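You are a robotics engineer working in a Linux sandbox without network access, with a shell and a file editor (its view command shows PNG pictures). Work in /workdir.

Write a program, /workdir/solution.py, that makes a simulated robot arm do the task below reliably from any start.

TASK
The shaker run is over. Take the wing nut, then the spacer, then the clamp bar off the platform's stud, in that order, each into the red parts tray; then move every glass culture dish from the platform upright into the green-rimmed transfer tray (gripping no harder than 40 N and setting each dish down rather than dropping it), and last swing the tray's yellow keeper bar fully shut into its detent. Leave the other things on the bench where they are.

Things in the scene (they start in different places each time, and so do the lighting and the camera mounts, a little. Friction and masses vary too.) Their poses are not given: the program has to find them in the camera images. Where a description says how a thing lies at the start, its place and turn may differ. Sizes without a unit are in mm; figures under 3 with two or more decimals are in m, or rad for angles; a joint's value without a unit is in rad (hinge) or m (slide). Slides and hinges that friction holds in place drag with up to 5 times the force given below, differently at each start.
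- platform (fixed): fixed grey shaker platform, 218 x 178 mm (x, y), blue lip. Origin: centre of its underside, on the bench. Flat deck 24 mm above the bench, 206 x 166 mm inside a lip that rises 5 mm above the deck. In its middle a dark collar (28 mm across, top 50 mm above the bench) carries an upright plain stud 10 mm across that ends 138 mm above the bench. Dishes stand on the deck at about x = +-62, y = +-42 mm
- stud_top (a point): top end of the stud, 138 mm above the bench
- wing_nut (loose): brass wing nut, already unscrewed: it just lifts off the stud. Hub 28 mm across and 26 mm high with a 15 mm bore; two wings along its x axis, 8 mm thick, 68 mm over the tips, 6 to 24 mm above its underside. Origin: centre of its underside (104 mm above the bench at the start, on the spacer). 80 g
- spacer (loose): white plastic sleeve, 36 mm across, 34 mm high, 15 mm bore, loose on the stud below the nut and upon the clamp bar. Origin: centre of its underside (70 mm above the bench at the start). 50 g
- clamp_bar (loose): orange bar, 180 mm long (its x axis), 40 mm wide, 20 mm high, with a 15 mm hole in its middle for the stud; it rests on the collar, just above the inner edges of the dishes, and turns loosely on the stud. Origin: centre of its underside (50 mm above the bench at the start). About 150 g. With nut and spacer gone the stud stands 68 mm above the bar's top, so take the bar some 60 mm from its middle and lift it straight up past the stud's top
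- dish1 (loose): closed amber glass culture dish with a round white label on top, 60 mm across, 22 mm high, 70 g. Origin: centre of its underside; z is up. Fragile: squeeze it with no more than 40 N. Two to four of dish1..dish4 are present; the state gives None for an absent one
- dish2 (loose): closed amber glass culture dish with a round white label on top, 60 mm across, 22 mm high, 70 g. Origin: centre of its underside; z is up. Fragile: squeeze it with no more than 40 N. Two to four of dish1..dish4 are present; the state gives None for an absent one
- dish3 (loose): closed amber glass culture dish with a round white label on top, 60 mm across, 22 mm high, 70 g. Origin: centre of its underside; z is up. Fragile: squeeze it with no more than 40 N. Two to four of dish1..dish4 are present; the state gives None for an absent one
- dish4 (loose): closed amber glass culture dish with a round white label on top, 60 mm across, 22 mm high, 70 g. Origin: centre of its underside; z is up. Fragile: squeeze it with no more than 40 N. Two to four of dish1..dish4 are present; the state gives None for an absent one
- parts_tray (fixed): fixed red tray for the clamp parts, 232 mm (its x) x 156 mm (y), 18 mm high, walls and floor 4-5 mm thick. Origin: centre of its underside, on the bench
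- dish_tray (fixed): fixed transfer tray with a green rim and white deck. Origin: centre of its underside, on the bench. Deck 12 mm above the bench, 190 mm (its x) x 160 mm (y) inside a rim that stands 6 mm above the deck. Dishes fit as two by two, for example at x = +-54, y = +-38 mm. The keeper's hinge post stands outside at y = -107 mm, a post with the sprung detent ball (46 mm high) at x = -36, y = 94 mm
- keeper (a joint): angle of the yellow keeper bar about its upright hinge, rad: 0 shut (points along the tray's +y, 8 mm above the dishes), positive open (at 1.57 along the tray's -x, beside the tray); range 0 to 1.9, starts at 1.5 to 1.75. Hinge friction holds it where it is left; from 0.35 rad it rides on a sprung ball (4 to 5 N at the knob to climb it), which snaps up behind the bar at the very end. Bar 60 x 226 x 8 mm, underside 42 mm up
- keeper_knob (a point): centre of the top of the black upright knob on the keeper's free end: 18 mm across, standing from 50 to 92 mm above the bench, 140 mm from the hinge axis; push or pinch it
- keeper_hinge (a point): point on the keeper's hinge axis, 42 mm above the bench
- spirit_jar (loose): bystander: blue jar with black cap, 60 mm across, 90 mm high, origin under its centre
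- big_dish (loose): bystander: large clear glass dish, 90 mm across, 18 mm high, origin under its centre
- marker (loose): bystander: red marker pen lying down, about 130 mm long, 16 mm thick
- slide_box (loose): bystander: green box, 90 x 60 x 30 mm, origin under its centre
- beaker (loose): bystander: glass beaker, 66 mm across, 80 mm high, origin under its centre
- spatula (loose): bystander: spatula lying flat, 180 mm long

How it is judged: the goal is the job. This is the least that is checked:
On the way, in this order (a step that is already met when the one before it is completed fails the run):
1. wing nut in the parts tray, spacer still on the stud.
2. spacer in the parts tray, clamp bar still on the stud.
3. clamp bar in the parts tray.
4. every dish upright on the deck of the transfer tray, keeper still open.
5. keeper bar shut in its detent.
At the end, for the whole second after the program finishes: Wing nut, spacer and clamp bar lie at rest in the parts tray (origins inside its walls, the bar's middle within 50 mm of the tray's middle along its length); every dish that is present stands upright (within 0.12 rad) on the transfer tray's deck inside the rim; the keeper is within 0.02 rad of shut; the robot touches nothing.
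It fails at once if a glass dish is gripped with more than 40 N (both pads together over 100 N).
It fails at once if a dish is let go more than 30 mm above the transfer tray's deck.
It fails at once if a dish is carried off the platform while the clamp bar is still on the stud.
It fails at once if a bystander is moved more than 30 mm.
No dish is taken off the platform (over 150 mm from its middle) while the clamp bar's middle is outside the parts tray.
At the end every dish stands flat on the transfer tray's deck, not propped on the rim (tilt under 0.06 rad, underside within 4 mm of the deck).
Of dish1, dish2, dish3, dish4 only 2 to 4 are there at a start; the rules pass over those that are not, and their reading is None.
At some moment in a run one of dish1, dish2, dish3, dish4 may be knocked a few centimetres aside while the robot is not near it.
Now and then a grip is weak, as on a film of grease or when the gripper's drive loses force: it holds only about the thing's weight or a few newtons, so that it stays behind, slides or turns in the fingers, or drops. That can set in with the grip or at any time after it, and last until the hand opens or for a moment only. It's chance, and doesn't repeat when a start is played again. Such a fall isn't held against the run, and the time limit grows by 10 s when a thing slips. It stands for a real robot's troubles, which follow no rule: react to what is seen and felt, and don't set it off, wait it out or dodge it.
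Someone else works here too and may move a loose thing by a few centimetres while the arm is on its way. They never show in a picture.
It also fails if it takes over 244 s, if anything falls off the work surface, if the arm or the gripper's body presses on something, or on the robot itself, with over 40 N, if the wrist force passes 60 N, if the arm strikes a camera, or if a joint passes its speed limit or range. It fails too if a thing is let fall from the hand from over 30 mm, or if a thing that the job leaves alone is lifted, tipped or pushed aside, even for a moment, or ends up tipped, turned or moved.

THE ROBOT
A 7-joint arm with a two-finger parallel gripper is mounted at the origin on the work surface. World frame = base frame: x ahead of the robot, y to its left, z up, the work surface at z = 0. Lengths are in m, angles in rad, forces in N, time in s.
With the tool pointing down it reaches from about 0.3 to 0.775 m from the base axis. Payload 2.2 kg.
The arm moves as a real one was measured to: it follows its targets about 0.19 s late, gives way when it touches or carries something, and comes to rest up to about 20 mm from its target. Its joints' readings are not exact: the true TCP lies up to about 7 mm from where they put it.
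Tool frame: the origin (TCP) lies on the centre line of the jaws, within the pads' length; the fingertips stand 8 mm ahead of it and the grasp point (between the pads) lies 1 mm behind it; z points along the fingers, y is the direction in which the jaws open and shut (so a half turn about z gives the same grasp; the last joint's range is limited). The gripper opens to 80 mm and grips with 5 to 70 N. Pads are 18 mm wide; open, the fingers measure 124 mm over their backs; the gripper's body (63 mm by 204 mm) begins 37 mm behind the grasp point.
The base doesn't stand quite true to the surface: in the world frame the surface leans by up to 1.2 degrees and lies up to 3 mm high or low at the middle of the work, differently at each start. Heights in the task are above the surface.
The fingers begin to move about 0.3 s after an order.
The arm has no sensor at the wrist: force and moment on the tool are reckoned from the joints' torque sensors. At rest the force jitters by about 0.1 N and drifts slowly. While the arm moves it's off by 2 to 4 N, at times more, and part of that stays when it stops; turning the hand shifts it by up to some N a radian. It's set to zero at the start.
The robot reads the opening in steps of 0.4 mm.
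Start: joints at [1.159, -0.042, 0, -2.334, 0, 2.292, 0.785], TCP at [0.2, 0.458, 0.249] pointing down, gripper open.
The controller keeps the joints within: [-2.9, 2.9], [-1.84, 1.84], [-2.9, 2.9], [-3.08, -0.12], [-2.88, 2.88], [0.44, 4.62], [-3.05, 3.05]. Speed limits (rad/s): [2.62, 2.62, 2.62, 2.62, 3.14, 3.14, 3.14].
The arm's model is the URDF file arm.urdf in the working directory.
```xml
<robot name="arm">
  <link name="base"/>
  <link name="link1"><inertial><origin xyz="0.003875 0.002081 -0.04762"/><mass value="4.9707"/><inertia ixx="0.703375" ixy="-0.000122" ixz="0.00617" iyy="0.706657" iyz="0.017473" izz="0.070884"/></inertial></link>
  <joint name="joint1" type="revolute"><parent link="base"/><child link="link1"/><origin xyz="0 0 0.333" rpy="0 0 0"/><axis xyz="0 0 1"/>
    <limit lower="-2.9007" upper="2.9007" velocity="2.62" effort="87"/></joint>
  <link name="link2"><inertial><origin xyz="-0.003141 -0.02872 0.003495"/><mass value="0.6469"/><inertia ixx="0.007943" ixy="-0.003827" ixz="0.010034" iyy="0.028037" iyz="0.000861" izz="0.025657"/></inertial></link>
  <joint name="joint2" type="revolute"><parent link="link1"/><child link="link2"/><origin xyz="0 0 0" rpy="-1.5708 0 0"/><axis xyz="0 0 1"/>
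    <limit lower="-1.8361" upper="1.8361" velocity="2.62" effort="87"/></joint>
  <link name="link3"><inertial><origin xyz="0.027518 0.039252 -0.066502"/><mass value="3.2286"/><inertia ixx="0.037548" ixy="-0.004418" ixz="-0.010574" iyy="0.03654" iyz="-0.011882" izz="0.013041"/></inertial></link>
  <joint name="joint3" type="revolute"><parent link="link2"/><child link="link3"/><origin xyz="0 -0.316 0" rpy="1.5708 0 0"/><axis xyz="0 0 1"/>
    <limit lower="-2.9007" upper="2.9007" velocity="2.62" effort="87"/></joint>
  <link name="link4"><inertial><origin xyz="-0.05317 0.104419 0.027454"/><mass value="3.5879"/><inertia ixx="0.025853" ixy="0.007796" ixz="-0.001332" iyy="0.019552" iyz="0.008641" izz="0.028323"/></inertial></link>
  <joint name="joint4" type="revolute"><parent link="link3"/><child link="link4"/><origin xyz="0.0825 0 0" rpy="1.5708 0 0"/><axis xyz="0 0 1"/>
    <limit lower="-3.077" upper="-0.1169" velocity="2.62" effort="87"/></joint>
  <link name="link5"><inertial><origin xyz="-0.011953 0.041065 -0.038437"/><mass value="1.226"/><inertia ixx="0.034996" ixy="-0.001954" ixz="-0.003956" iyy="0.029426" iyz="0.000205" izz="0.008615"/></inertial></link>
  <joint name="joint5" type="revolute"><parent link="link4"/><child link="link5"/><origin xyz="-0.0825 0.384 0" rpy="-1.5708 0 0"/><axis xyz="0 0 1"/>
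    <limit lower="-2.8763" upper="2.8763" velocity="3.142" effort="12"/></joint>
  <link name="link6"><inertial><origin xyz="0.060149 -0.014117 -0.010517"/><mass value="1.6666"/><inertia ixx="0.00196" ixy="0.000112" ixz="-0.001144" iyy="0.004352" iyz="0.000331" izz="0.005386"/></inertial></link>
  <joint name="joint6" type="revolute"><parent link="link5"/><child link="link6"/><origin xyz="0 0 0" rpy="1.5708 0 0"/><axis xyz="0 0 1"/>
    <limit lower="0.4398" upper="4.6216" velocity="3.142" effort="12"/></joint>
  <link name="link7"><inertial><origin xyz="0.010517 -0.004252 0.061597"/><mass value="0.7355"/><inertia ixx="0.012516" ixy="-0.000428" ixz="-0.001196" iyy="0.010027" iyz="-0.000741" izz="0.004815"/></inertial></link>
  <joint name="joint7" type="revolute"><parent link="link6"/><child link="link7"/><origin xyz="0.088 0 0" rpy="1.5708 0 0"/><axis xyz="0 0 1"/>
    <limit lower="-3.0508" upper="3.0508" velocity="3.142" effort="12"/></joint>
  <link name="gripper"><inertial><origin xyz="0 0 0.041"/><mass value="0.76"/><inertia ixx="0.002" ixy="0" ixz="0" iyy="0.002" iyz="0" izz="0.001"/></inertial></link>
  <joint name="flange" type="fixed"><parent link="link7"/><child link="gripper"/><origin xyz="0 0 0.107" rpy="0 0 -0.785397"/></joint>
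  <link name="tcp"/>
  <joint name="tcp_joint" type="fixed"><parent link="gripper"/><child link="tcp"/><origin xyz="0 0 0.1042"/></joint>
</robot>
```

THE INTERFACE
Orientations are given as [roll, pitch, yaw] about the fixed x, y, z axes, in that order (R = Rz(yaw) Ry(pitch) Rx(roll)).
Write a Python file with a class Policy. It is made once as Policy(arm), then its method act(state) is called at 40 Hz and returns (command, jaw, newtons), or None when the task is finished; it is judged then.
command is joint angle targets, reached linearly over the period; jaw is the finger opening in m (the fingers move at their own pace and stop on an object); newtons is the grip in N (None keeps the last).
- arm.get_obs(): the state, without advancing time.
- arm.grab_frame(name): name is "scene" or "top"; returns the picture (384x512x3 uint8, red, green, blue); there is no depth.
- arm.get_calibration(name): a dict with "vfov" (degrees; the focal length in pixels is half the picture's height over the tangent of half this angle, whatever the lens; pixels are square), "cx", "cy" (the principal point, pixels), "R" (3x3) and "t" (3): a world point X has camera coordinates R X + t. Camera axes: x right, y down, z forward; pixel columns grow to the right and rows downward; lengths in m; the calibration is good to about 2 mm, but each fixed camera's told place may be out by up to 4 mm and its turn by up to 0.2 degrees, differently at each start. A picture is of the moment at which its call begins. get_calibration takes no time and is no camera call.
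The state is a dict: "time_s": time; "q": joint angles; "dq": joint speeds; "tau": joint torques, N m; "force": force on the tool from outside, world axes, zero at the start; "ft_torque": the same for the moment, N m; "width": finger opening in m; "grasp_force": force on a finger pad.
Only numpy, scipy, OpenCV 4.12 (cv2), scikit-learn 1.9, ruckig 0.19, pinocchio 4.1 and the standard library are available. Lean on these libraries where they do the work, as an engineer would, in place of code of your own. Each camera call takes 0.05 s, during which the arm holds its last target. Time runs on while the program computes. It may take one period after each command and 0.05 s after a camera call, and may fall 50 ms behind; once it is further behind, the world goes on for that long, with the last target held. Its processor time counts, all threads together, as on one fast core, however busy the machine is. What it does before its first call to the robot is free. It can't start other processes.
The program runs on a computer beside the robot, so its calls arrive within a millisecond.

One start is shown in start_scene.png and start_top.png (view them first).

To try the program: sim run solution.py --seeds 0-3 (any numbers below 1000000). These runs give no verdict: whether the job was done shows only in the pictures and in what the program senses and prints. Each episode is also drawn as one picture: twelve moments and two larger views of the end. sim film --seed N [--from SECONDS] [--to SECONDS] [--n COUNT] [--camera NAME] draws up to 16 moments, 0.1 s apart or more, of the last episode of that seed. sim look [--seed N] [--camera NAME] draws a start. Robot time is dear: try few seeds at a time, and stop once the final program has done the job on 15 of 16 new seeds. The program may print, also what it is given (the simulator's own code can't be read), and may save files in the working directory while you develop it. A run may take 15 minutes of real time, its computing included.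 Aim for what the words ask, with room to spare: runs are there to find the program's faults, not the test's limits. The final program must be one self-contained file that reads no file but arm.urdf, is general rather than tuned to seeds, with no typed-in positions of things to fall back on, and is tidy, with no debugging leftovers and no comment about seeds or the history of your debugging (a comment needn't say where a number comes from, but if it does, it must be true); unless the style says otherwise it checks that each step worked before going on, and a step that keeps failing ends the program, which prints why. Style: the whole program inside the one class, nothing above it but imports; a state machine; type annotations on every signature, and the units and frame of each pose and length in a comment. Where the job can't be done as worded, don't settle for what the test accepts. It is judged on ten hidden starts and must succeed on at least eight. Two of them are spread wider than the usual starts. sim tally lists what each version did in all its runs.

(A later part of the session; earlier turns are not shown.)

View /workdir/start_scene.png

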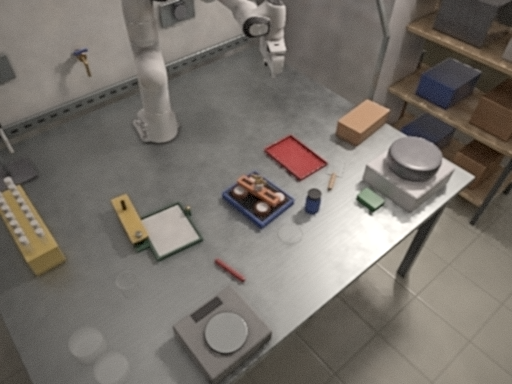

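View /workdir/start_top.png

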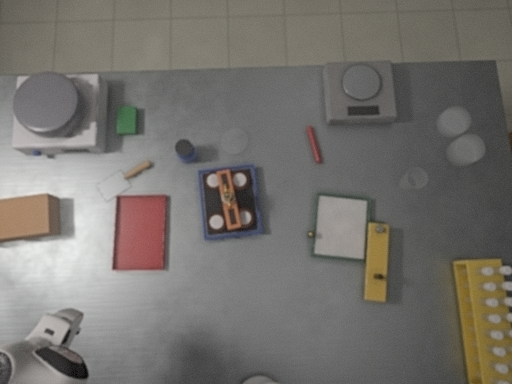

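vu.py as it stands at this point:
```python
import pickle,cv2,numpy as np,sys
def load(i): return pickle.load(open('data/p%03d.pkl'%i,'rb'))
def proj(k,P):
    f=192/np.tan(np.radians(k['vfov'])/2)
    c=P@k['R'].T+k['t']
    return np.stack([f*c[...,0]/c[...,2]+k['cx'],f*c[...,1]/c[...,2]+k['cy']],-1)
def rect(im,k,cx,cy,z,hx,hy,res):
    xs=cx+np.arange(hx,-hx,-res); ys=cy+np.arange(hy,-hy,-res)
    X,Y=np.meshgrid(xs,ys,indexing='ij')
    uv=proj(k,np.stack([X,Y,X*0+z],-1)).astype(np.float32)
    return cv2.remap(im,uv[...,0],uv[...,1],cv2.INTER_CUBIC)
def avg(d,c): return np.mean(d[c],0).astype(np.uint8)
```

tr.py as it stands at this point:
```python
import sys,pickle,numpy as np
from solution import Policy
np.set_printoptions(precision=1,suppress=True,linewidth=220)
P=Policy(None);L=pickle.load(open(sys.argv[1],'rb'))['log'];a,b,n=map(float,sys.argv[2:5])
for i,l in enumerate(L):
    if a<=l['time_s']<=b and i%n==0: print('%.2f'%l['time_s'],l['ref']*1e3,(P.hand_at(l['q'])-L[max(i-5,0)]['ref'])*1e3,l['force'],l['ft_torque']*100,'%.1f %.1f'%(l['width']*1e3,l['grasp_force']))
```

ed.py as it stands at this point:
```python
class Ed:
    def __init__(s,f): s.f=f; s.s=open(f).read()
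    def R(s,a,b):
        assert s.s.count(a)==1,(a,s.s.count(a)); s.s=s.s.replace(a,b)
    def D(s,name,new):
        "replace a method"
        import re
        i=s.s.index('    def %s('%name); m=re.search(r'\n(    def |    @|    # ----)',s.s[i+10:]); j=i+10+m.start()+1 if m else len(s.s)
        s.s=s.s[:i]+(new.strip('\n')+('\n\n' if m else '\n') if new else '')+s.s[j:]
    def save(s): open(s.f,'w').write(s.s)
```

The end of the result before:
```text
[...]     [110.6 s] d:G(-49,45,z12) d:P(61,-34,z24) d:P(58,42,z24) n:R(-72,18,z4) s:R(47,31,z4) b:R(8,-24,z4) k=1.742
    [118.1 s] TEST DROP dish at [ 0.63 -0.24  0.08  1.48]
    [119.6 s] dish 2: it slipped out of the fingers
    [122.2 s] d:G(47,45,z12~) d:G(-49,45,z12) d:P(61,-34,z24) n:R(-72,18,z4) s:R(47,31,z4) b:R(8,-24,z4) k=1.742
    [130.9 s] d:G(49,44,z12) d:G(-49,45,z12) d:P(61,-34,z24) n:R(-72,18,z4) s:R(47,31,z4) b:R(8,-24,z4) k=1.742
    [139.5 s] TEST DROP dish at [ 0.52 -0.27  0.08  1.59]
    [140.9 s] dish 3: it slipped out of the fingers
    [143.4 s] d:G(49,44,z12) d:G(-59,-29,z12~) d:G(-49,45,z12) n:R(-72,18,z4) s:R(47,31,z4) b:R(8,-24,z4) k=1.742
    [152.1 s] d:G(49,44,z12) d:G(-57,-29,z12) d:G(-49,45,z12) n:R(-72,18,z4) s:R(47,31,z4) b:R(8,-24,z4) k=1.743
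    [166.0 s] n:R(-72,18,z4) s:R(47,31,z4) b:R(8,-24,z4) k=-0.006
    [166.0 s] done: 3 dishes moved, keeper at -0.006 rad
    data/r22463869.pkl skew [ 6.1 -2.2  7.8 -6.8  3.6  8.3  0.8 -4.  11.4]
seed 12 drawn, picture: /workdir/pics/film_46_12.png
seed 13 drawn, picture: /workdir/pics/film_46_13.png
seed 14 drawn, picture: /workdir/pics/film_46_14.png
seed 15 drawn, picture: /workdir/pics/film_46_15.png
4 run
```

```bash
cd /workdir; python - <<'E'
from vu import *
D=pickle.load(open('data/r22461499.pkl','rb'));L=D['looks'];print([round(l['t']) for l in L])
a=[cv2.resize(avg(L[i],c)[60:300,120:440],None,fx=3,fy=3,interpolation=cv2.INTER_CUBIC) for i in (7,8) for c in('top','scene')]
cv2.imwrite('a.png',np.vstack([np.hstack(a[:2]),np.hstack(a[2:])])[...,::-1])
t=np.array([l['time_s'] for l in D['log']]);dq=np.array([l['dq'] for l in D['log']])/([2.62]*4+[3.14]*3);i,j=np.unravel_index(abs(dq).argmax(),dq.shape);print(t[i],j,dq[i])
E
python tr.py data/r22461499.pkl 109.5 112 8
```

View /workdir/a.png

```text
[0, 14, 27, 52, 66, 81, 89, 103, 115, 130, 132, 135, 138, 141, 144]
143.1417 6 [ 5.20497878e-01  6.08230210e-01  1.44440465e-03  4.53399577e-04
 -1.03975687e-03  3.32677498e-01  7.78285484e-01]
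109.58 [ 711.8    3.3   47.4 3089.5] [-0.1  0.   0.2 -0.8] [-0.3  0.1  0. ] [ -3.3 -11.7  -5.1] 59.4 28.0
109.78 [ 711.8    3.3   47.4 3089.5] [-0.1  0.   0.2 -0.8] [-0.3  0.1 -0. ] [ -3.3 -11.4  -5.4] 59.4 28.0
110.08 [ 711.6    3.4   57.4 3088.7] [ 0.2 -0.  -0.  -0. ] [-0.5 -0.3 -2.3] [ 8.8 -4.8  0.8] 59.4 28.0
110.28 [ 711.3    3.7   81.  3088.7] [ 2.3 -0.2  0.4 -0. ] [ 0.3  0.3 -2. ] [ 11.  -11.9   0.5] 59.4 28.0
110.48 [ 711.2    3.7   83.4 3088.7] [ 1.1 -0.4 -0.2 -0. ] [ 1.4 -0.4 -1.6] [30.8 13.  25.6] 59.4 28.0
110.68 [ 711.2    3.7   83.4 3088.7] [-0.2 -0.4 -1.5  0. ] [ 0.8  0.1 -1.1] [-3.9 15.8 16.1] 59.4 28.0
110.88 [ 713.7   -6.6   83.6 3060.8] [ 0.1 -0.6 -0.9 -0.1] [ 0.1  1.  -0.8] [7.9 4.4 6.1] 59.4 28.0
111.08 [ 713.4  -58.2   84.2 2891.5] [-0.  -5.5  1.7 -9.1] [ 0.7  2.9 -1.4] [ -3.7 -16.7  -8.6] 59.4 28.0
111.28 [ 680.4 -114.1   84.2 2633.7] [ -0.9 -11.6   2.9 -33.1] [ 3.3 -1.8 -0. ] [-8.3 16.5 28.6] 59.4 28.0
111.48 [ 631.4 -159.6   83.9 2373.7] [ -6.9  -7.8  -3.9 -35.4] [ 1.  -0.6 -1. ] [-3.9 21.  15. ] 60.1 0.3
111.68 [ 582.1 -204.9   83.6 2113.7] [ -6.3  -3.6  -0.4 -32.6] [-1.2 -0.5  0.4] [ 13.7 -12.5   9. ] 66.6 0.0
111.88 [ 538.1 -253.9   83.4 1853.7] [ -5.7  -6.6   2.7 -33.8] [-1.  -0.1  1.2] [-5.1  2.   0.9] 49.2 0.0
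```

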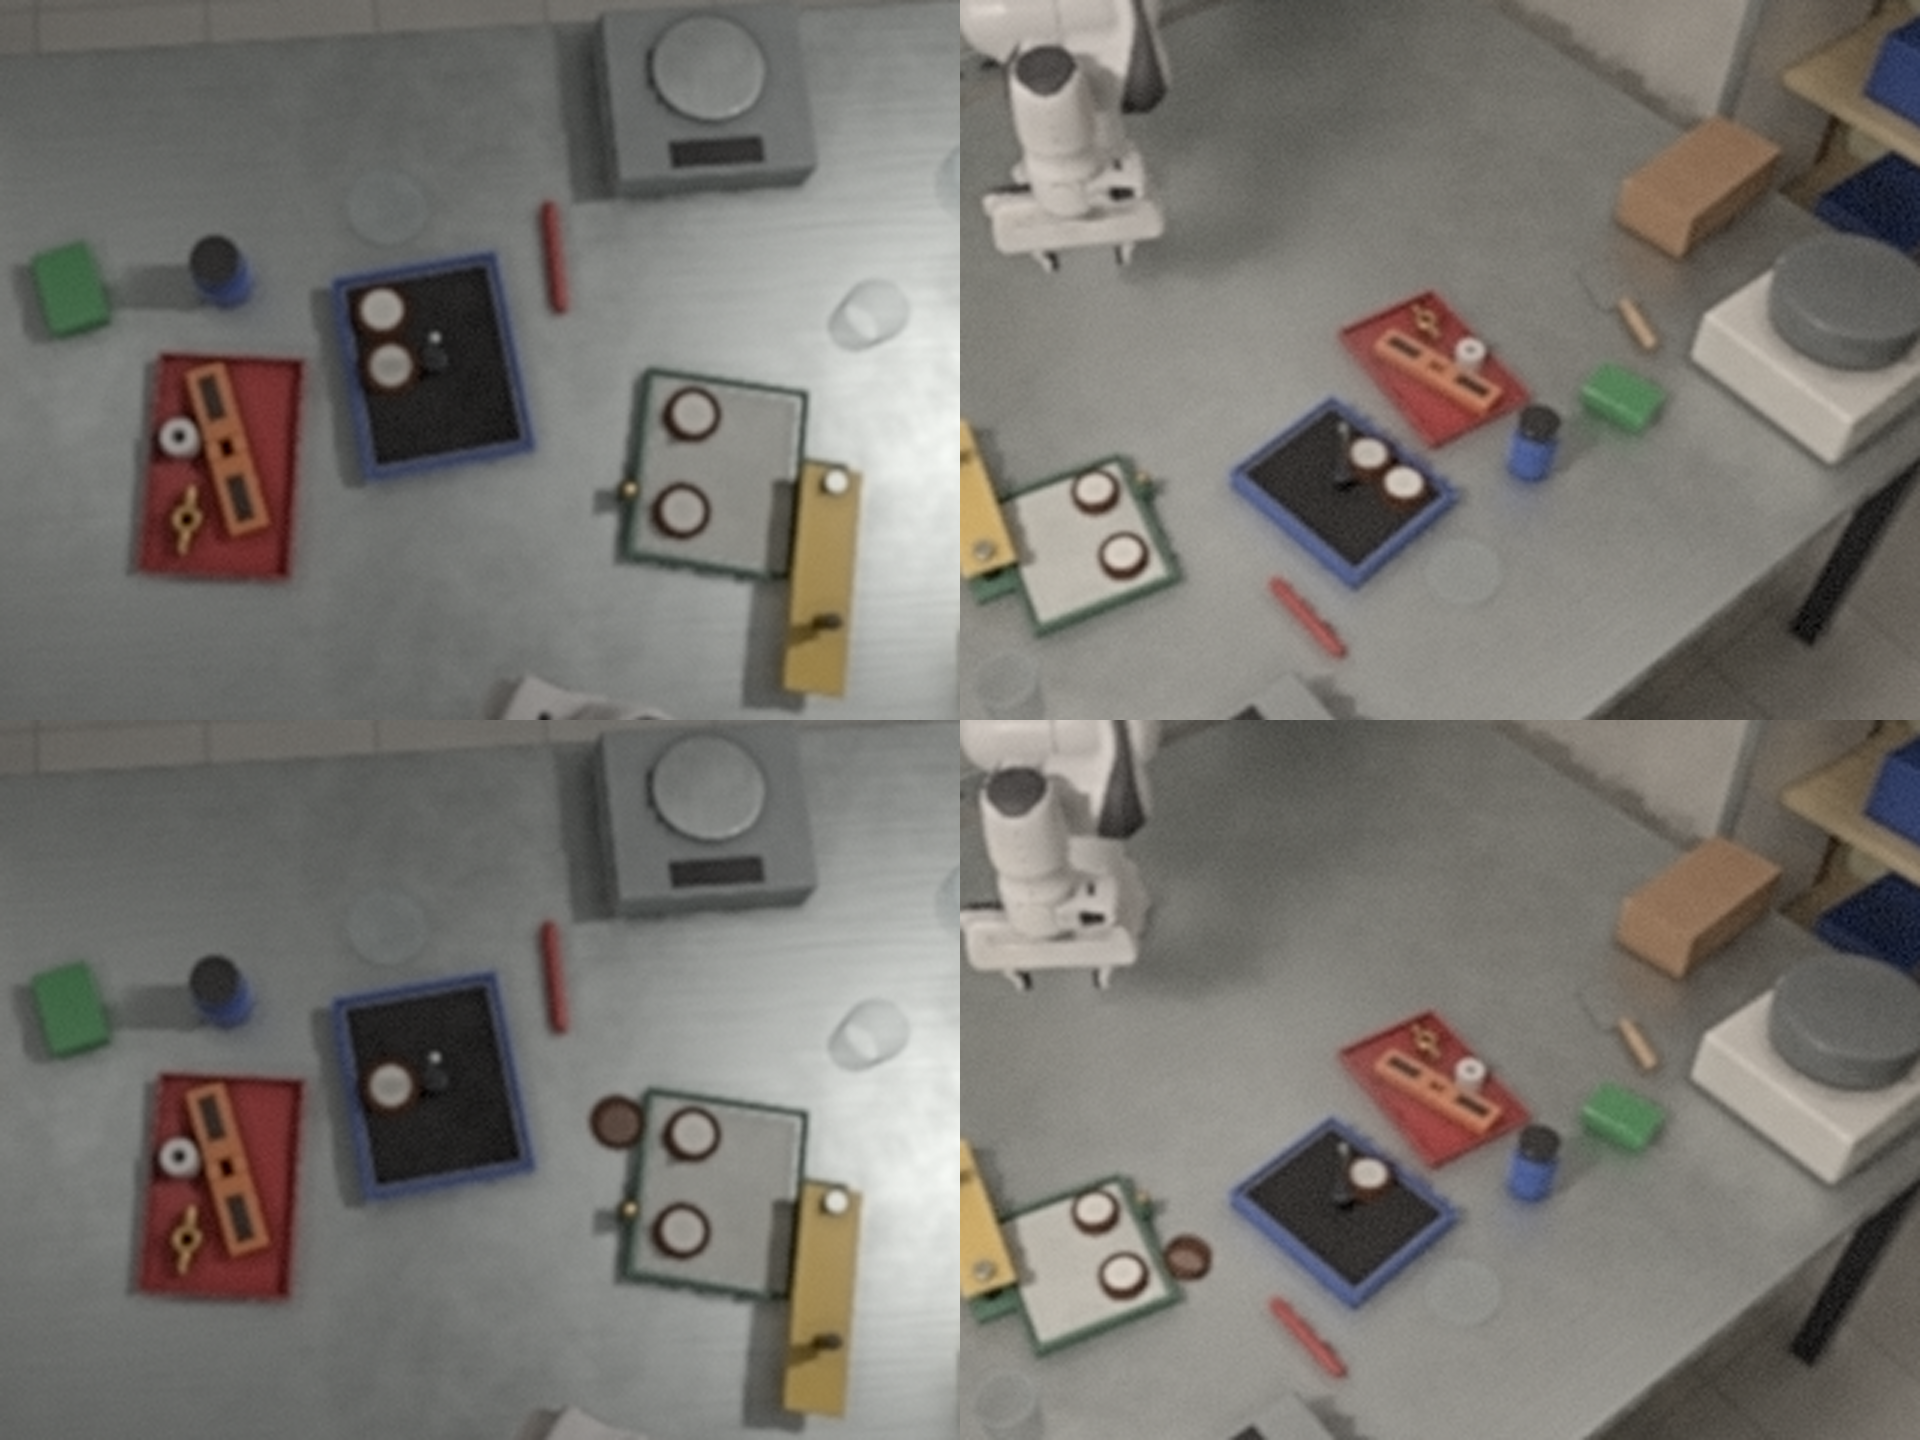

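```bash
cd /workdir; python - <<'E'
from ed import Ed
e=Ed('solution.py');R,D=e.R,e.D
R('''        speed = 0.3 if self.held else 0.35
        way = self.profile(start, np.r_[hand[:2], start[2], yaw], [speed] * 3 + [1.3], [1.0] * 3 + [4.0])
''','''        way = self.line(start, np.r_[hand[:2], start[2], yaw], 0.22 if self.held else 0.38)
''')
R('''        path = self.profile(self.reference, goal, [speed] * 3 + [1.3], [1.0] * 3 + [4.0])
        return (yield from self.follow(path, force))
''','''        return (yield from self.follow(self.line(self.reference, goal, speed), force))
''')
R('''    def move(self,''','''    def line(self, start: np.ndarray, goal: np.ndarray, speed: float) -> np.ndarray:
        """Hands along a straight line at up to `speed` (m/s), one per control period."""
        span = np.abs(goal - start)[:3] + 1e-6
        per_axis = speed * span.max() / np.linalg.norm(span)
        return self.profile(start, goal, [per_axis] * 3 + [1.25], [1.0] * 3 + [4.0])

    def move(self,''')
R("step = 0.75 *","step = 0.7 *")
R('dishes are to be seen")','dishes are to be seen label up")')
e.save()
E
cat solution.py
```

```text
from collections import Counter, deque
from types import SimpleNamespace as Record
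from typing import Any, Generator, Iterable, Iterator

import cv2
import numpy as np
import pinocchio as pin
import ruckig
from scipy import ndimage, optimize


class Policy:
    """Unclamp the shaker, move its dishes to the transfer tray and shut the keeper.

    The state machine is in `run`. Each job starts from a fresh picture, which both checks
    the job before it and chooses the next one.

    Lengths are in m, angles in rad, forces in N and times in s throughout. Frames:
      bench  x, y of the world as the top camera sees them; z is the height above the bench.
      arm    the world as the joint readings give it. It differs from the bench frame by a
             few mm, and the difference is measured by touch.
      own    a thing's or fixture's own axes, as the task describes them.
    A "pose" is a thing's (x, y, yaw) in the bench frame. A "hand" is (x, y, z, yaw) of the grasp
    point with the fingers down and the jaws opening across yaw, in the bench frame unless the
    arm frame is named. A "shape" is a union of boxes (half x, half y, corner radius), own frame.
    """

    Steps = Generator[tuple[np.ndarray, float, float], None, Any]

    # Servo model, fitted to logged free motion of this arm (SI units; joints, then flange axes).
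    PERIOD = 0.025
    LAG_TICKS = 4
    JOINT_STIFFNESS = np.diag([46.0, 27, 27, 18, 19, 21, 10])
    JOINT_DAMPING = np.diag([5.3, 5.5, 4.5, 4.1, 1.5, 1.6, 1.0])
    FLANGE_STIFFNESS = np.diag([350.0] * 3 + [17.0] * 3)
    FLANGE_DAMPING = np.diag([31.0] * 3 + [2.3] * 3)
    JOINT_FRICTION = np.array([0.72, 0.9, 0.7, 0.56, 0.64, 0.68, 0.34])

    # Hand, m from the grasp point: fingertips below it, body above it.
    TIP, PALM = 0.009, 0.037
    YAW_RANGE = 2.75  # rad that the hand may turn either way from the last joint's middle
    # Widest opening, and how much wider than a thing the fingers open to let it go, m.
    OPEN, LET_GO = 0.08, 0.014
    # Heights in the bench frame, m.
    TRAVEL, STUD_TOP, PLATFORM_DECK, PARTS_FLOOR, TRAY_DECK = 0.17, 0.138, 0.024, 0.0045, 0.012
    # Keeper: hinge in the transfer tray's frame; knob and bar's middle from the hinge, m.
    HINGE, KNOB_ARM, KEEPER_MIDDLE = np.array([0.0, -0.107]), 0.14, 0.096
    KNOB_HEIGHT = 0.074  # m above the bench, where the knob is pinched
    KEEPER_OPEN = 1.35  # rad; below this it is in the way of the dishes

    # Loose things: shape, height, gripped width and its leeway, grasp height above the underside
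    # and the underside's height on the stud, m; grip, N.
    KINDS = {
        "nut": Record(shape=[(0.034, 0.004, 0), (0.014, 0.014, 0.014)], height=0.026,
                      width=0.027, leeway=0.004, grasp=0.016, seat=0.104, grip=35.0),
        "spacer": Record(shape=[(0.018, 0.018, 0.018)], height=0.034,
                         width=0.035, leeway=0.004, grasp=0.018, seat=0.070, grip=35.0),
        "bar": Record(shape=[(0.09, 0.02, 0)], height=0.020,
                      width=0.040, leeway=0.003, grasp=0.012, seat=0.050, grip=70.0),
        "dish": Record(shape=[(0.03, 0.03, 0.03)], height=0.022,
                       width=0.060, leeway=0.002, grasp=0.017, seat=None, grip=28.0),
    }
    PARTS = ("nut", "spacer", "bar")
    BAR_GRIP = 0.048  # m from the bar's middle: as near as the gripper's body may come to the stud
    # Preferred places (x, y), m, in the frame of the tray that takes the thing.
    SLOTS = {
        "nut": [(x, y) for x in (-0.066, 0.066) for y in (-0.036, 0.036)],
        "spacer": [(x, y) for x in (-0.072, -0.024, 0.024, 0.072) for y in (-0.042, 0.042)],
        "bar": [(0.0, -0.024), (0.0, 0.024)],
        "dish": [(0.05, 0.039), (-0.05, 0.039), (0.05, -0.033), (-0.05, -0.033)],
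    }
    SIGHT = 0.035  # m above the bench; the plane in which things off the stud are sought
    # Grid of all maps: x and y in the bench frame, m.
    CELL = 0.0025
    GRID = np.stack(np.meshgrid(np.arange(0.14, 0.86, CELL), np.arange(-0.62, 0.62, CELL),
                                indexing="ij"), axis=-1)

    MAX_TRIES = 6

    def __init__(self, arm: Any) -> None:
        self.arm = arm
        self.model = pin.buildModelFromUrdf("arm.urdf")
        self.data = self.model.createData()
        self.tcp, self.flange = self.model.getFrameId("tcp"), self.model.getFrameId("gripper")
        self.steps = self.run()
        self.state: dict[str, Any] = {}
        self.cameras: dict[str, dict[str, Any]] = {}

        self.reference = np.zeros(4)  # hand, arm frame
        self.trail: deque[np.ndarray] = deque(maxlen=self.LAG_TICKS + 1)  # its joint angles
        self.bias = np.zeros(7)  # integral term, rad
        self.order = np.zeros(7)  # the last joint targets, rad
        self.jaw, self.newtons = self.OPEN, 20.0

        # Arm frame minus bench frame: for x, y and z a constant (m) and two slopes.
        self.skew = np.zeros(9)
        self.skew_cov = np.diag([0.006, 0.01, 0.01] * 2 + [0.005, 0.015, 0.015]) ** 2
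        self.stud_measured = False
        self.pinch_yaw = 0.0  # the hand's yaw for the first pinch of the stud

        self.platform = self.parts_tray = self.dish_tray = np.zeros(3)  # poses
        self.keeper_angle = 0.0
        self.jar: np.ndarray | None = None  # pose
        self.things: list[Record] = []  # kind, pose, base (underside's height), level, on_stud
        self.dish_count = 2  # the most dishes seen at once; there are at least two
        self.stage = 0  # how many of PARTS have been taken off the stud
        self.first_view: dict[str, np.ndarray] = {}
        self.hidden_at_first = np.zeros(0, bool)
        self.view: dict[str, np.ndarray] = {}
        self.side_view = np.zeros(0)

        self.job = "survey"
        self.target: Record | None = None
        # The load: kind; width, along (its middle, from the grasp point along the pads) and
        # rise (grasp point above its underside), m; refusals (set-downs that were blocked).
        self.held: Record | None = None
        self.put_down: tuple[str, np.ndarray] | None = None  # kind and (x, y, z), arm frame
        self.last_at: dict[str, np.ndarray] = {}  # x, y where each kind was last seen or held
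        self.misgrips: list[tuple[str, np.ndarray]] = []  # kind, and x, y where it was not
        self.lying_flat: list[np.ndarray] = []  # x, y of dishes that are known to stand flat
        self.blocked: list[np.ndarray] = []  # hands that could not be reached from above
        self.unseen = 0  # looks in a row at which something was missing
        self.doubted = False  # whether the last approach was broken off for a new look
        self.tries: Counter[str] = Counter()

    def act(self, state: dict[str, Any]) -> tuple[np.ndarray, float, float] | None:
        self.state = state
        return next(self.steps, None)

    # ------------------------------------------------------------------ state machine

    def run(self) -> Steps:
        """Each state returns the name of the next; one that fails raises RuntimeError."""
        states = {"survey": self.survey, "level": self.level, "look": self.look,
                  "measure_stud": self.measure_stud, "fetch": self.fetch,
                  "deliver": self.deliver, "swing": self.swing}
        self.cameras = {name: self.arm.get_calibration(name) for name in ("top", "scene")}
        self.order = self.state["q"].copy()
        self.trail.append(self.order)
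        self.rebase(self.measured())
        name = "survey"
        while name != "done":
            try:
                name = yield from states[name]()
            except RuntimeError as trouble:
                self.tries[self.job] += 1
                self.say(f"{self.job}: {trouble}")
                if self.tries[self.job] >= self.MAX_TRIES:
                    self.say(f"giving up, {self.job} failed {self.MAX_TRIES} times: {trouble}")
                    return
                name = name if name in ("survey", "level") else "look"
        self.say(f"done: {self.dish_count} dishes moved, keeper at {self.keeper_angle:.3f} rad")

    def survey(self) -> Steps:
        """Find the fixtures."""
        yield from self.hold(0.1)
        self.take_pictures()
        self.first_view, self.hidden_at_first = self.view, self.hidden_by_arm()
        self.find_fixtures()
        self.find_keeper()
        return "level"

    def level(self) -> Steps:
        """Touch the floors of both trays to learn the bench's height and lean."""
        self.job = "levelling"
        for tray, floor in ((self.parts_tray, self.PARTS_FLOOR), (self.dish_tray, self.TRAY_DECK)):
            touched = yield from self.feel(tray[:2], tray[2] + np.pi / 2, floor + 0.02, floor - 0.03)
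            self.learn(np.r_[tray[:2], floor + self.TIP], touched, np.array([0, 0, 1.0]))
        return "look"

    def look(self) -> Steps:
        """Stand clear, see where everything is and choose the next job."""
        yield from self.stand_clear()
        self.take_pictures()
        self.find_things()
        self.learn_from_placing()
        if self.held:
            return "deliver"

        for index, kind in enumerate(self.PARTS):
            if not self.all_of(kind):
                raise self.missing(f"the {kind} is not to be seen")
            if not self.is_home(self.all_of(kind)[0]):
                part = self.choose_part(self.all_of(kind)[0])
                return self.begin(part.kind, "fetch", part)
            self.stage = max(self.stage, index + 1)
            if not self.stud_measured:
                return self.begin("measuring the stud", "measure_stud")

        dishes = self.all_of("dish")
        waiting = [dish for dish in dishes if not self.is_home(dish)]
        self.dish_count = max(self.dish_count, len(dishes))
        if waiting and self.keeper_angle < self.KEEPER_OPEN:
            return self.begin("opening the keeper", "swing")
        if waiting:
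            number = len(dishes) - len(waiting) + 1
            return self.begin(f"dish {number}", "fetch", self.choose_dish(waiting))
        if len(dishes) < self.dish_count and self.keeper_angle > self.KEEPER_OPEN:
            raise self.missing(f"only {len(dishes)} of {self.dish_count} dishes are to be seen label up")
        if self.keeper_angle > 0.018:
            return self.begin("shutting the keeper", "swing")
        return "done"

    def missing(self, why: str) -> RuntimeError:
        self.job = "searching"
        self.unseen += 1
        return RuntimeError(why)

    def begin(self, job: str, state: str, target: Record | None = None) -> str:
        """Start a job, unless it has already run several times without the wanted result."""
        self.job, self.target, self.unseen = job, target, 0
        self.tries[f"begun {job}"] += 1
        if self.tries[f"begun {job}"] > self.MAX_TRIES + 2:
            raise RuntimeError("the pictures keep showing it undone")
        return state

    def measure_stud(self) -> Steps:
        """Pinch the bare stud from two sides and touch its top: this ties camera to arm."""
        pinch = np.r_[self.platform[:2], self.STUD_TOP - 0.011]
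        yaw = self.pinch_yaw
        self.jaw = 0.05
        yield from self.travel(np.r_[pinch, yaw])
        yield from self.lower(np.r_[pinch, yaw])
        for turn in (0.0, np.pi / 2):
            yield from self.move(self.nearest_turn(self.to_arm(np.r_[pinch, yaw + turn])))
            yield from self.settle()
            width = yield from self.grip(40.0)
            touched = self.measured()
            yield from self.release(0.04)
            if not 0.006 < width < 0.014:
                raise RuntimeError(f"pinched {width * 1000:.0f} mm, which is not the stud")
            self.learn(pinch, touched, self.jaw_axis())
        top = self.STUD_TOP
        touched = yield from self.feel(pinch[:2], self.reference[3], top + 0.014, top - 0.025)
        self.learn(np.r_[pinch[:2], top + self.TIP], touched, np.array([0, 0, 1.0]))
        self.stud_measured = True
        return self.begin("spacer", "fetch", self.all_of("spacer")[0])

    def fetch(self) -> Steps:
        """Grip the target and, if it is on the stud, lift it off."""
        thing, kind = self.target, self.KINDS[self.target.kind]
        if not 0.26 < np.linalg.norm(thing.pose[:2]) < 0.79:
            raise RuntimeError("it lies out of reach")
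        if not thing.level:
            yield from self.feel_top(thing)
            if thing.kind == "dish" and self.is_home(thing):
                self.lying_flat.append(thing.pose[:2])
                return "look"
        hand, opening, _ = self.plan_grasp(thing)
        unmeasured = thing.on_stud and not self.stud_measured
        if unmeasured:  # the jaws centre themselves one way only, so retries vary the other
            along = (0.0, 0.008, -0.008)[self.tries[self.job] % 3]
            hand[:2] = self.from_own(hand[[0, 1, 3]], (along, 0))
        self.jaw = opening
        yield from self.travel(hand)
        self.doubted = not (thing.on_stud or self.doubted) and self.has_moved(thing)
        if self.doubted:
            raise RuntimeError("it has moved since the last picture")
        yield from self.lower(hand, slack=0.005 if thing.on_stud else 0.008)

        # Away from the stud a dish could be between the fingers, so the grip stays gentle.
        newtons = kind.grip if thing.on_stud else min(kind.grip, 35.0)
        width = yield from self.grip(newtons)
        if self.state["grasp_force"] < 0.7 * newtons and width > 0.01:
            self.say(f"{self.job}: the grip is weak, gripping again")
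            yield from self.release(opening)
            width = yield from self.grip(newtons)
        any_way_up = thing.kind != "dish" and not thing.on_stud
        if not (abs(width - kind.width) < kind.leeway or (any_way_up and 0.015 < width < 0.052)):
            yield from self.release(opening)
            self.misgrips.append((thing.kind, self.along_ray(thing.pose[:2], hand[2], self.SIGHT)))
            raise RuntimeError(f"gripped {width * 1000:.0f} mm instead of {kind.width * 1000:.0f}")
        if unmeasured:
            self.learn(hand[:3], self.measured(), self.jaw_axis(), noise=0.003)
            self.pinch_yaw = self.reference[3] + np.pi / 2

        grasped = self.to_bench(self.measured())
        self.held = Record(kind=thing.kind, width=width, rise=grasped[2] - thing.base, refusals=0,
                           along=self.to_own(np.r_[hand[:2], grasped[3]], thing.pose[:2])[0])
        self.things = [other for other in self.things if other is not thing]
        self.lying_flat = [xy for xy in self.lying_flat if np.linalg.norm(xy - thing.pose[:2]) > 0.015]
        if thing.on_stud:
            yield from self.rise(self.STUD_TOP + 0.014 + self.held.rise, speed=0.09)
        return "deliver"

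    def deliver(self) -> Steps:
        """Carry the load to its tray and let go once it stands on the floor."""
        load = self.held
        hand, _ = self.plan_place(load)
< truncated lines 290-914 >
...lf, shape: list[tuple], xy: np.ndarray, bands: tuple[float, float]) -> np.ndarray:
        """Weights that take the mean just inside an outline minus the mean just outside it."""
        distance = self.distance(shape, xy)
        inside, outside = (distance < 0) & (distance > -bands[0]), (distance >= 0) & (distance < bands[1])
        return inside / inside.sum() - outside / outside.sum()

    def search(self, image: np.ndarray, shape: list[tuple], z: float, bands: tuple[float, float],
               turns: int, count: int, allowed: np.ndarray | bool = True) -> list[np.ndarray]:
        """Poses of the `count` best rough matches of an outline at height `z`."""
        flat = self.sample(image, self.GRID, z)
        cells = int((np.hypot(*shape[0][:2]) + bands[1]) / self.CELL)
        window = np.moveaxis(np.mgrid[-cells:cells + 1, -cells:cells + 1], 0, -1) * self.CELL
        yaws = np.arange(turns) * np.pi / turns
        scores = np.array([
            cv2.filter2D(flat, -1, self.stencil(shape, self.to_own(np.r_[0, 0, yaw], window), bands))
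            for yaw in yaws])
        best = np.where(allowed, scores.max(axis=0), -np.inf)
        peaks = np.argwhere((best == ndimage.maximum_filter(best, 13)) & (best > 0))
        peaks = sorted(map(tuple, peaks), key=lambda cell: -best[cell])[:count]
        return [np.r_[self.GRID[cell], yaws[scores[:, cell[0], cell[1]].argmax()]] for cell in peaks]

    def fit(self, image: np.ndarray, shape: list[tuple], z: float, bands: tuple[float, float],
            pose: np.ndarray, refine: bool = True) -> tuple[np.ndarray, float]:
        """Refine a pose. Its quality is the contrast along the weaker half of the outline."""
        cells = int((max(shape[0][:2]) + bands[1]) / 0.002) + 1
        points = (np.moveaxis(np.mgrid[-cells:cells, -cells:cells], 0, -1) + 0.5) * 0.002
        weights = self.stencil(shape, points, bands)
        points, weights = points[weights != 0], weights[weights != 0]
        if refine:
            simplex = np.r_[[pose], pose + np.diag([0.003, 0.003, 0.05])]
            pose = optimize.minimize(lambda p: -weights @ self.sample(image, self.from_own(p, points), z),
                                     pose, method="Nelder-Mead",
                                     options={"initial_simplex": simplex, "xatol": 5e-4, "fatol": 1e-4}).x
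        values = self.sample(image, self.from_own(pose, points), z)
        half = np.max(shape, axis=0)
        sector = np.round(np.arctan2(points[:, 1] / half[1], points[:, 0] / half[0]) * 4 / np.pi) % 8
        contrasts = [values[(sector == s) & (weights > 0)].mean() - values[(sector == s) & (weights < 0)].mean()
                     for s in range(8)]
        return pose, float(np.sort(contrasts)[:4].mean())

    def best_fit(self, image: np.ndarray, shape: list[tuple], z: float, bands: tuple[float, float],
                 poses: list[np.ndarray]) -> tuple[np.ndarray, float]:
        return max((self.fit(image, shape, z, bands, pose) for pose in poses),
                   key=lambda found: found[1], default=(np.zeros(3), -np.inf))

    def find_fixtures(self) -> None:
        """Poses of the platform and the trays. Outlines are the sizes that show in the picture."""
        view, mat, deck = self.view, [(0.095, 0.075, 0)], [(0.092, 0.077, 0)]
        rough = self.search(-view["blue"], mat, 0.024, (0.016, 0.016), 24, 2)
        pose, platform_quality = self.best_fit(-view["blue"], mat, 0.024, (0.014, 0.014), rough)
        self.platform, _ = self.fit(view["dark"], mat, 0.024, (0.005, 0.005), pose)

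        red = (view["red"], [(0.117, 0.079, 0)], 0.009, (0.012, 0.012))
        self.parts_tray, parts_quality = self.best_fit(*red, self.search(*red, 12, 1))

        # The transfer tray's rim is faint, so the tray is sought beside either end of the keeper.
        yellow = (view["yellow"], [(0.113, 0.03, 0)], 0.048, (0.02, 0.02))
        keeper, keeper_quality = self.best_fit(*yellow, self.search(*yellow, 18, 3))
        white = (view["light"], deck, 0.013, (0.006, 0.006))
        guesses = []
        for yaw in (keeper[2], keeper[2] + np.pi):
            hinge = self.from_own(np.r_[keeper[:2], yaw], (-self.KEEPER_MIDDLE, 0))
            for tray_yaw in yaw - np.pi / 2 - np.arange(1.3, 1.95, 0.04):
                guesses.append(np.r_[self.from_own(np.r_[hinge, tray_yaw], -self.HINGE), tray_yaw])
        guesses.sort(key=lambda pose: -self.fit(*white, pose, refine=False)[1])
        self.dish_tray, deck_quality = self.best_fit(*white, guesses[:2])
        self.dish_tray[2] = self.wrap(self.dish_tray[2], 2 * np.pi)

        for name, quality in (("platform", platform_quality), ("parts tray", parts_quality),
                              ("keeper", keeper_quality), ("transfer tray", deck_quality)):
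            if quality < 0.05:
                raise RuntimeError(f"the {name} is not to be seen")

    def find_keeper(self) -> None:
        yellow = (self.view["yellow"], [(0.113, 0.03, 0)], 0.048, (0.008, 0.008))
        line = np.c_[np.linspace(-0.06, 0.1, 17), np.zeros(17)]
        poses = [self.keeper_pose(angle, self.KEEPER_MIDDLE) for angle in np.arange(0, 1.95, 0.02)]
        cover = np.array([self.sample(yellow[0], self.from_own(pose, line), 0.048).mean() for pose in poses])
        pose, _ = self.fit(*yellow, poses[np.argmax(ndimage.uniform_filter1d(cover, 21, mode="nearest"))])
        self.keeper_angle = self.wrap(pose[2] - self.dish_tray[2] - np.pi / 2, 2 * np.pi)

    def find_jar(self) -> None:
        """The jar, the one tall bystander that can be told by colour: a black cap on blue."""
        cap = (-self.view["light"], [(0.025,) * 3], 0.09, (0.012, 0.008))
        blue = ndimage.uniform_filter(1.0 * (self.sample(self.view["blue"], self.GRID, 0.04) > 0.45), 25)
        off_platform = ~self.within(self.platform, (0.135, 0.115, 0)) & (np.linalg.norm(self.GRID, axis=2) > 0.35)
        pose, quality = self.best_fit(*cap, self.search(*cap, 1, 3, off_platform & (blue > 0.02)))
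        self.jar = pose if quality > 0.03 else self.jar

    def lying(self, kind: str, pose: np.ndarray) -> Record:
        """A thing off the stud, fitted at height SIGHT, put on what is beneath it."""
        shape, height = self.KINDS[kind].shape, self.KINDS[kind].height
        small = kind in ("nut", "spacer")
        relief = np.minimum(self.relief(), 0.07)
        beneath = np.zeros(1)
        for _ in range(2):
            placed = np.r_[self.along_ray(pose[:2], self.SIGHT, np.median(beneath) + height), pose[2]]
            under = self.distance(shape, self.to_own(placed, self.GRID)) < -0.003
            beneath = relief[under] if under.any() else beneath
        low, high = np.percentile(beneath, [3, 97])
        level = small or high - low < 0.007
        base = float(np.median(beneath) if level else high)
        return Record(kind=kind, pose=np.r_[self.along_ray(pose[:2], self.SIGHT, base + height), pose[2]],
                      base=base, level=level, on_stud=False)

    def find_things(self) -> None:
        """Find every loose thing, and then what each one rests on."""
        self.find_keeper()
        self.find_jar()
        known, self.things = self.things, []
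        # Only where the picture has changed since the start can a thing have come to lie.
        change = ndimage.uniform_filter(self.sample(self.view["change"], self.GRID, self.SIGHT), 5)
        changed = (ndimage.maximum_filter(change, 21) > 0.12) & ~self.hidden_at_first
        allowed = changed & ~self.hidden_by_arm() & (np.linalg.norm(self.GRID, axis=2) > 0.28)
        for pose in (self.platform, self.parts_tray, self.dish_tray):
            allowed |= self.within(pose, (0.105, 0.08, 0))

        seated, found, free = [], {}, allowed.copy()
        for kind in ("bar", "nut", "spacer"):  # each is ruled out as a place for the next
            if self.held and self.held.kind == kind:
                continue
            index = self.PARTS.index(kind)
            part = self.find_on_stud(kind, sure=index > self.stage) if index >= self.stage else None
            home = next((thing.pose for thing in known if thing.kind == kind and self.is_home(thing)), None)
            pose = part.pose if part else self.find_part(kind, free, 0.35 if home is None else 0.09)
            if pose is None:  # if it was home, something now covers it
                pose = home
            if pose is None:
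                continue
            self.last_at[kind] = pose[:2]
            if part:
                seated.append(part)
            else:
                found[kind] = pose
                half_x, half_y, radius = self.KINDS[kind].shape[0]
                free &= ~self.within(pose, (half_x + 0.006, half_y + 0.006, radius))

        # The spacer can look like a label.
        if "spacer" in found:
            allowed &= ~self.within(found["spacer"], (0.028,) * 3)
        elif any(part.kind == "spacer" for part in seated):
            allowed &= ~self.within(np.r_[self.along_ray(self.platform[:2], 0.1, self.SIGHT), 0], (0.028,) * 3)
        if self.keeper_angle < self.KEEPER_OPEN:  # the keeper covers the dishes in the tray
            allowed &= ~self.within(self.dish_tray, (0.085, 0.07, 0))
        for pose in self.find_dishes(allowed):
            self.things.append(self.lying("dish", pose))
        if self.stage < len(self.PARTS):
            self.lying_flat = [dish.pose[:2] for dish in self.things]
        for dish in self.things:  # one in a new place may lean on another or lie on top of it
            dish.level &= any(np.linalg.norm(xy - dish.pose[:2]) < 0.009 for xy in self.lying_flat)
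        self.things += seated
        for kind in self.PARTS:
            if kind in found:
                self.things.append(self.lying(kind, found[kind]))

    def within(self, pose: np.ndarray, box: tuple) -> np.ndarray:
        """The cells of GRID inside a box at `pose`."""
        return self.distance([box], self.to_own(pose, self.GRID)) < 0

    def hidden_by_arm(self) -> np.ndarray:
        """The cells of GRID that the arm roughly covers in the top view."""
        hand = self.measured()
        balls = [(hand[:3] + side * self.jaw_axis() + [0, 0, 0.07], 0.05) for side in (-0.07, 0, 0.07)]
        joints = [self.data.oMi[index].translation.copy() for index in (2, 4, 5, 7)]
        for a, b in zip(joints, joints[1:]):
            balls += [(point, 0.07) for point in np.linspace(a, b, 4)]
        hidden = np.zeros(self.GRID.shape[:2], np.uint8)
        for point, radius in balls:
            centre, edge = (self.along_ray(point[:2] + [d, 0], point[2], self.SIGHT) for d in (0, radius))
            row, column = np.round((centre - self.GRID[0, 0]) / self.CELL).astype(int).tolist()
            cv2.circle(hidden, (column, row), int((edge[0] - centre[0]) / self.CELL), 1, -1)
        return hidden > 0

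    def find_dishes(self, allowed: np.ndarray) -> list[np.ndarray]:
        """Poses at height SIGHT of the white labels in their dark rings, the clearest last."""
        label = (self.view["light"], [(0.0225,) * 3], self.SIGHT, (0.006, 0.006))
        fits = sorted((self.fit(*label, pose) for pose in self.search(*label, 1, 6, allowed)),
                      key=lambda fit: -fit[1])
        poses: list[np.ndarray] = []
        for pose, quality in fits:
            if quality > 0.19 and all(np.linalg.norm(pose[:2] - p[:2]) > 0.02 for p in poses):
                poses.append(pose)
        return poses[:4][::-1]

    def find_on_stud(self, name: str, sure: bool) -> Record | None:
        """A part in its place on the stud, if it is seen there or is `sure` to be there."""
        kind = self.KINDS[name]
        colour, least = {"nut": ("brass", 0.22), "spacer": ("white", 0.2), "bar": ("orange", 0.07)}[name]
        outline = (self.view[colour], kind.shape, kind.seat + kind.height - 0.003, (0.01, 0.008))
        yaws = [0.0] if name == "spacer" else np.arange(40) * np.pi / 40
        rough = max((np.r_[self.platform[:2], yaw] for yaw in yaws),
                    key=lambda pose: self.fit(*outline, pose, refine=False)[1])
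        pose, quality = self.fit(*outline, rough)
        if sure or (quality > least and np.linalg.norm(pose[:2] - self.platform[:2]) < 0.01):
            return Record(kind=name, pose=np.r_[self.platform[:2], pose[2]], base=kind.seat,
                          level=True, on_stud=True)
        return None

    def find_part(self, name: str, allowed: np.ndarray, radius: float) -> np.ndarray | None:
        """Pose at height SIGHT of a part off the stud, within `radius` of where it last was."""
        shape, last = self.KINDS[name].shape, self.last_at.get(name, self.platform[:2])
        allowed = allowed & (np.linalg.norm(self.GRID - last, axis=2) < radius)
        tray = self.within(self.parts_tray, (0.116, 0.078, 0))
        platform = self.within(self.platform, (0.109, 0.089, 0))
        bench = ~(tray | platform)
        # Attempts as colour map, shape, where and least quality. The bar may lie on its side.
        # On a glaring bench the spacer shows only as a change.
        attempts = {
            "nut": [("yellow", shape, tray, 0.1), ("yellow", shape, bench, 0.1),
                    ("brass", shape, platform, 0.15), ("yellow", shape, platform, 0.07)],
            "spacer": [("white", shape, tray, 0.2), ("white", shape, bench, 0.12),
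                       ("change", shape, platform, 0.25), ("change", shape, bench, 0.05)],
            "bar": [("orange", shape, True, 0.1), ("orange", [(0.09, 0.011, 0)], True, 0.1),
                    ("orange", shape, True, 0.04)],
        }[name]
        turns, count = {"nut": (12, 2), "spacer": (1, 4), "bar": (24, 1)}[name]
        options = []
        for rank, (colour, outline, where, least) in enumerate(attempts):
            model = (self.view[colour], outline, self.SIGHT, (0.01, 0.008))
            for rough in self.search(*model, turns, count, allowed & where):
                pose, quality = self.fit(*model, rough)
                misses = sum(kind == name and np.linalg.norm(xy - pose[:2]) < 0.02 for kind, xy in self.misgrips)
                if quality > least:
                    options.append(((misses, rank, np.linalg.norm(pose[:2] - last) - 0.3 * quality), pose))
            if any(order[0] == 0 for order, _ in options):
                break
        return min(options, key=lambda option: option[0])[1] if options else None

    def has_moved(self, thing: Record) -> bool:
        """Whether the scene camera, which sees under the hand, shows the thing shifted."""
        z = thing.base + self.KINDS[thing.kind].height
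        window = thing.pose[:2] + np.moveaxis(np.mgrid[-40:41, -40:41], 0, -1) * 0.002
        before = self.sample(self.side_view, window[24:-24, 24:-24], z, "scene")
        now = self.sample(self.grab("scene", 1).mean(axis=2), window, z, "scene")
        match = cv2.matchTemplate(now, before, cv2.TM_CCOEFF_NORMED)
        return match[23:26, 23:26].max() < max(0.5, match.max() - 0.08)
```

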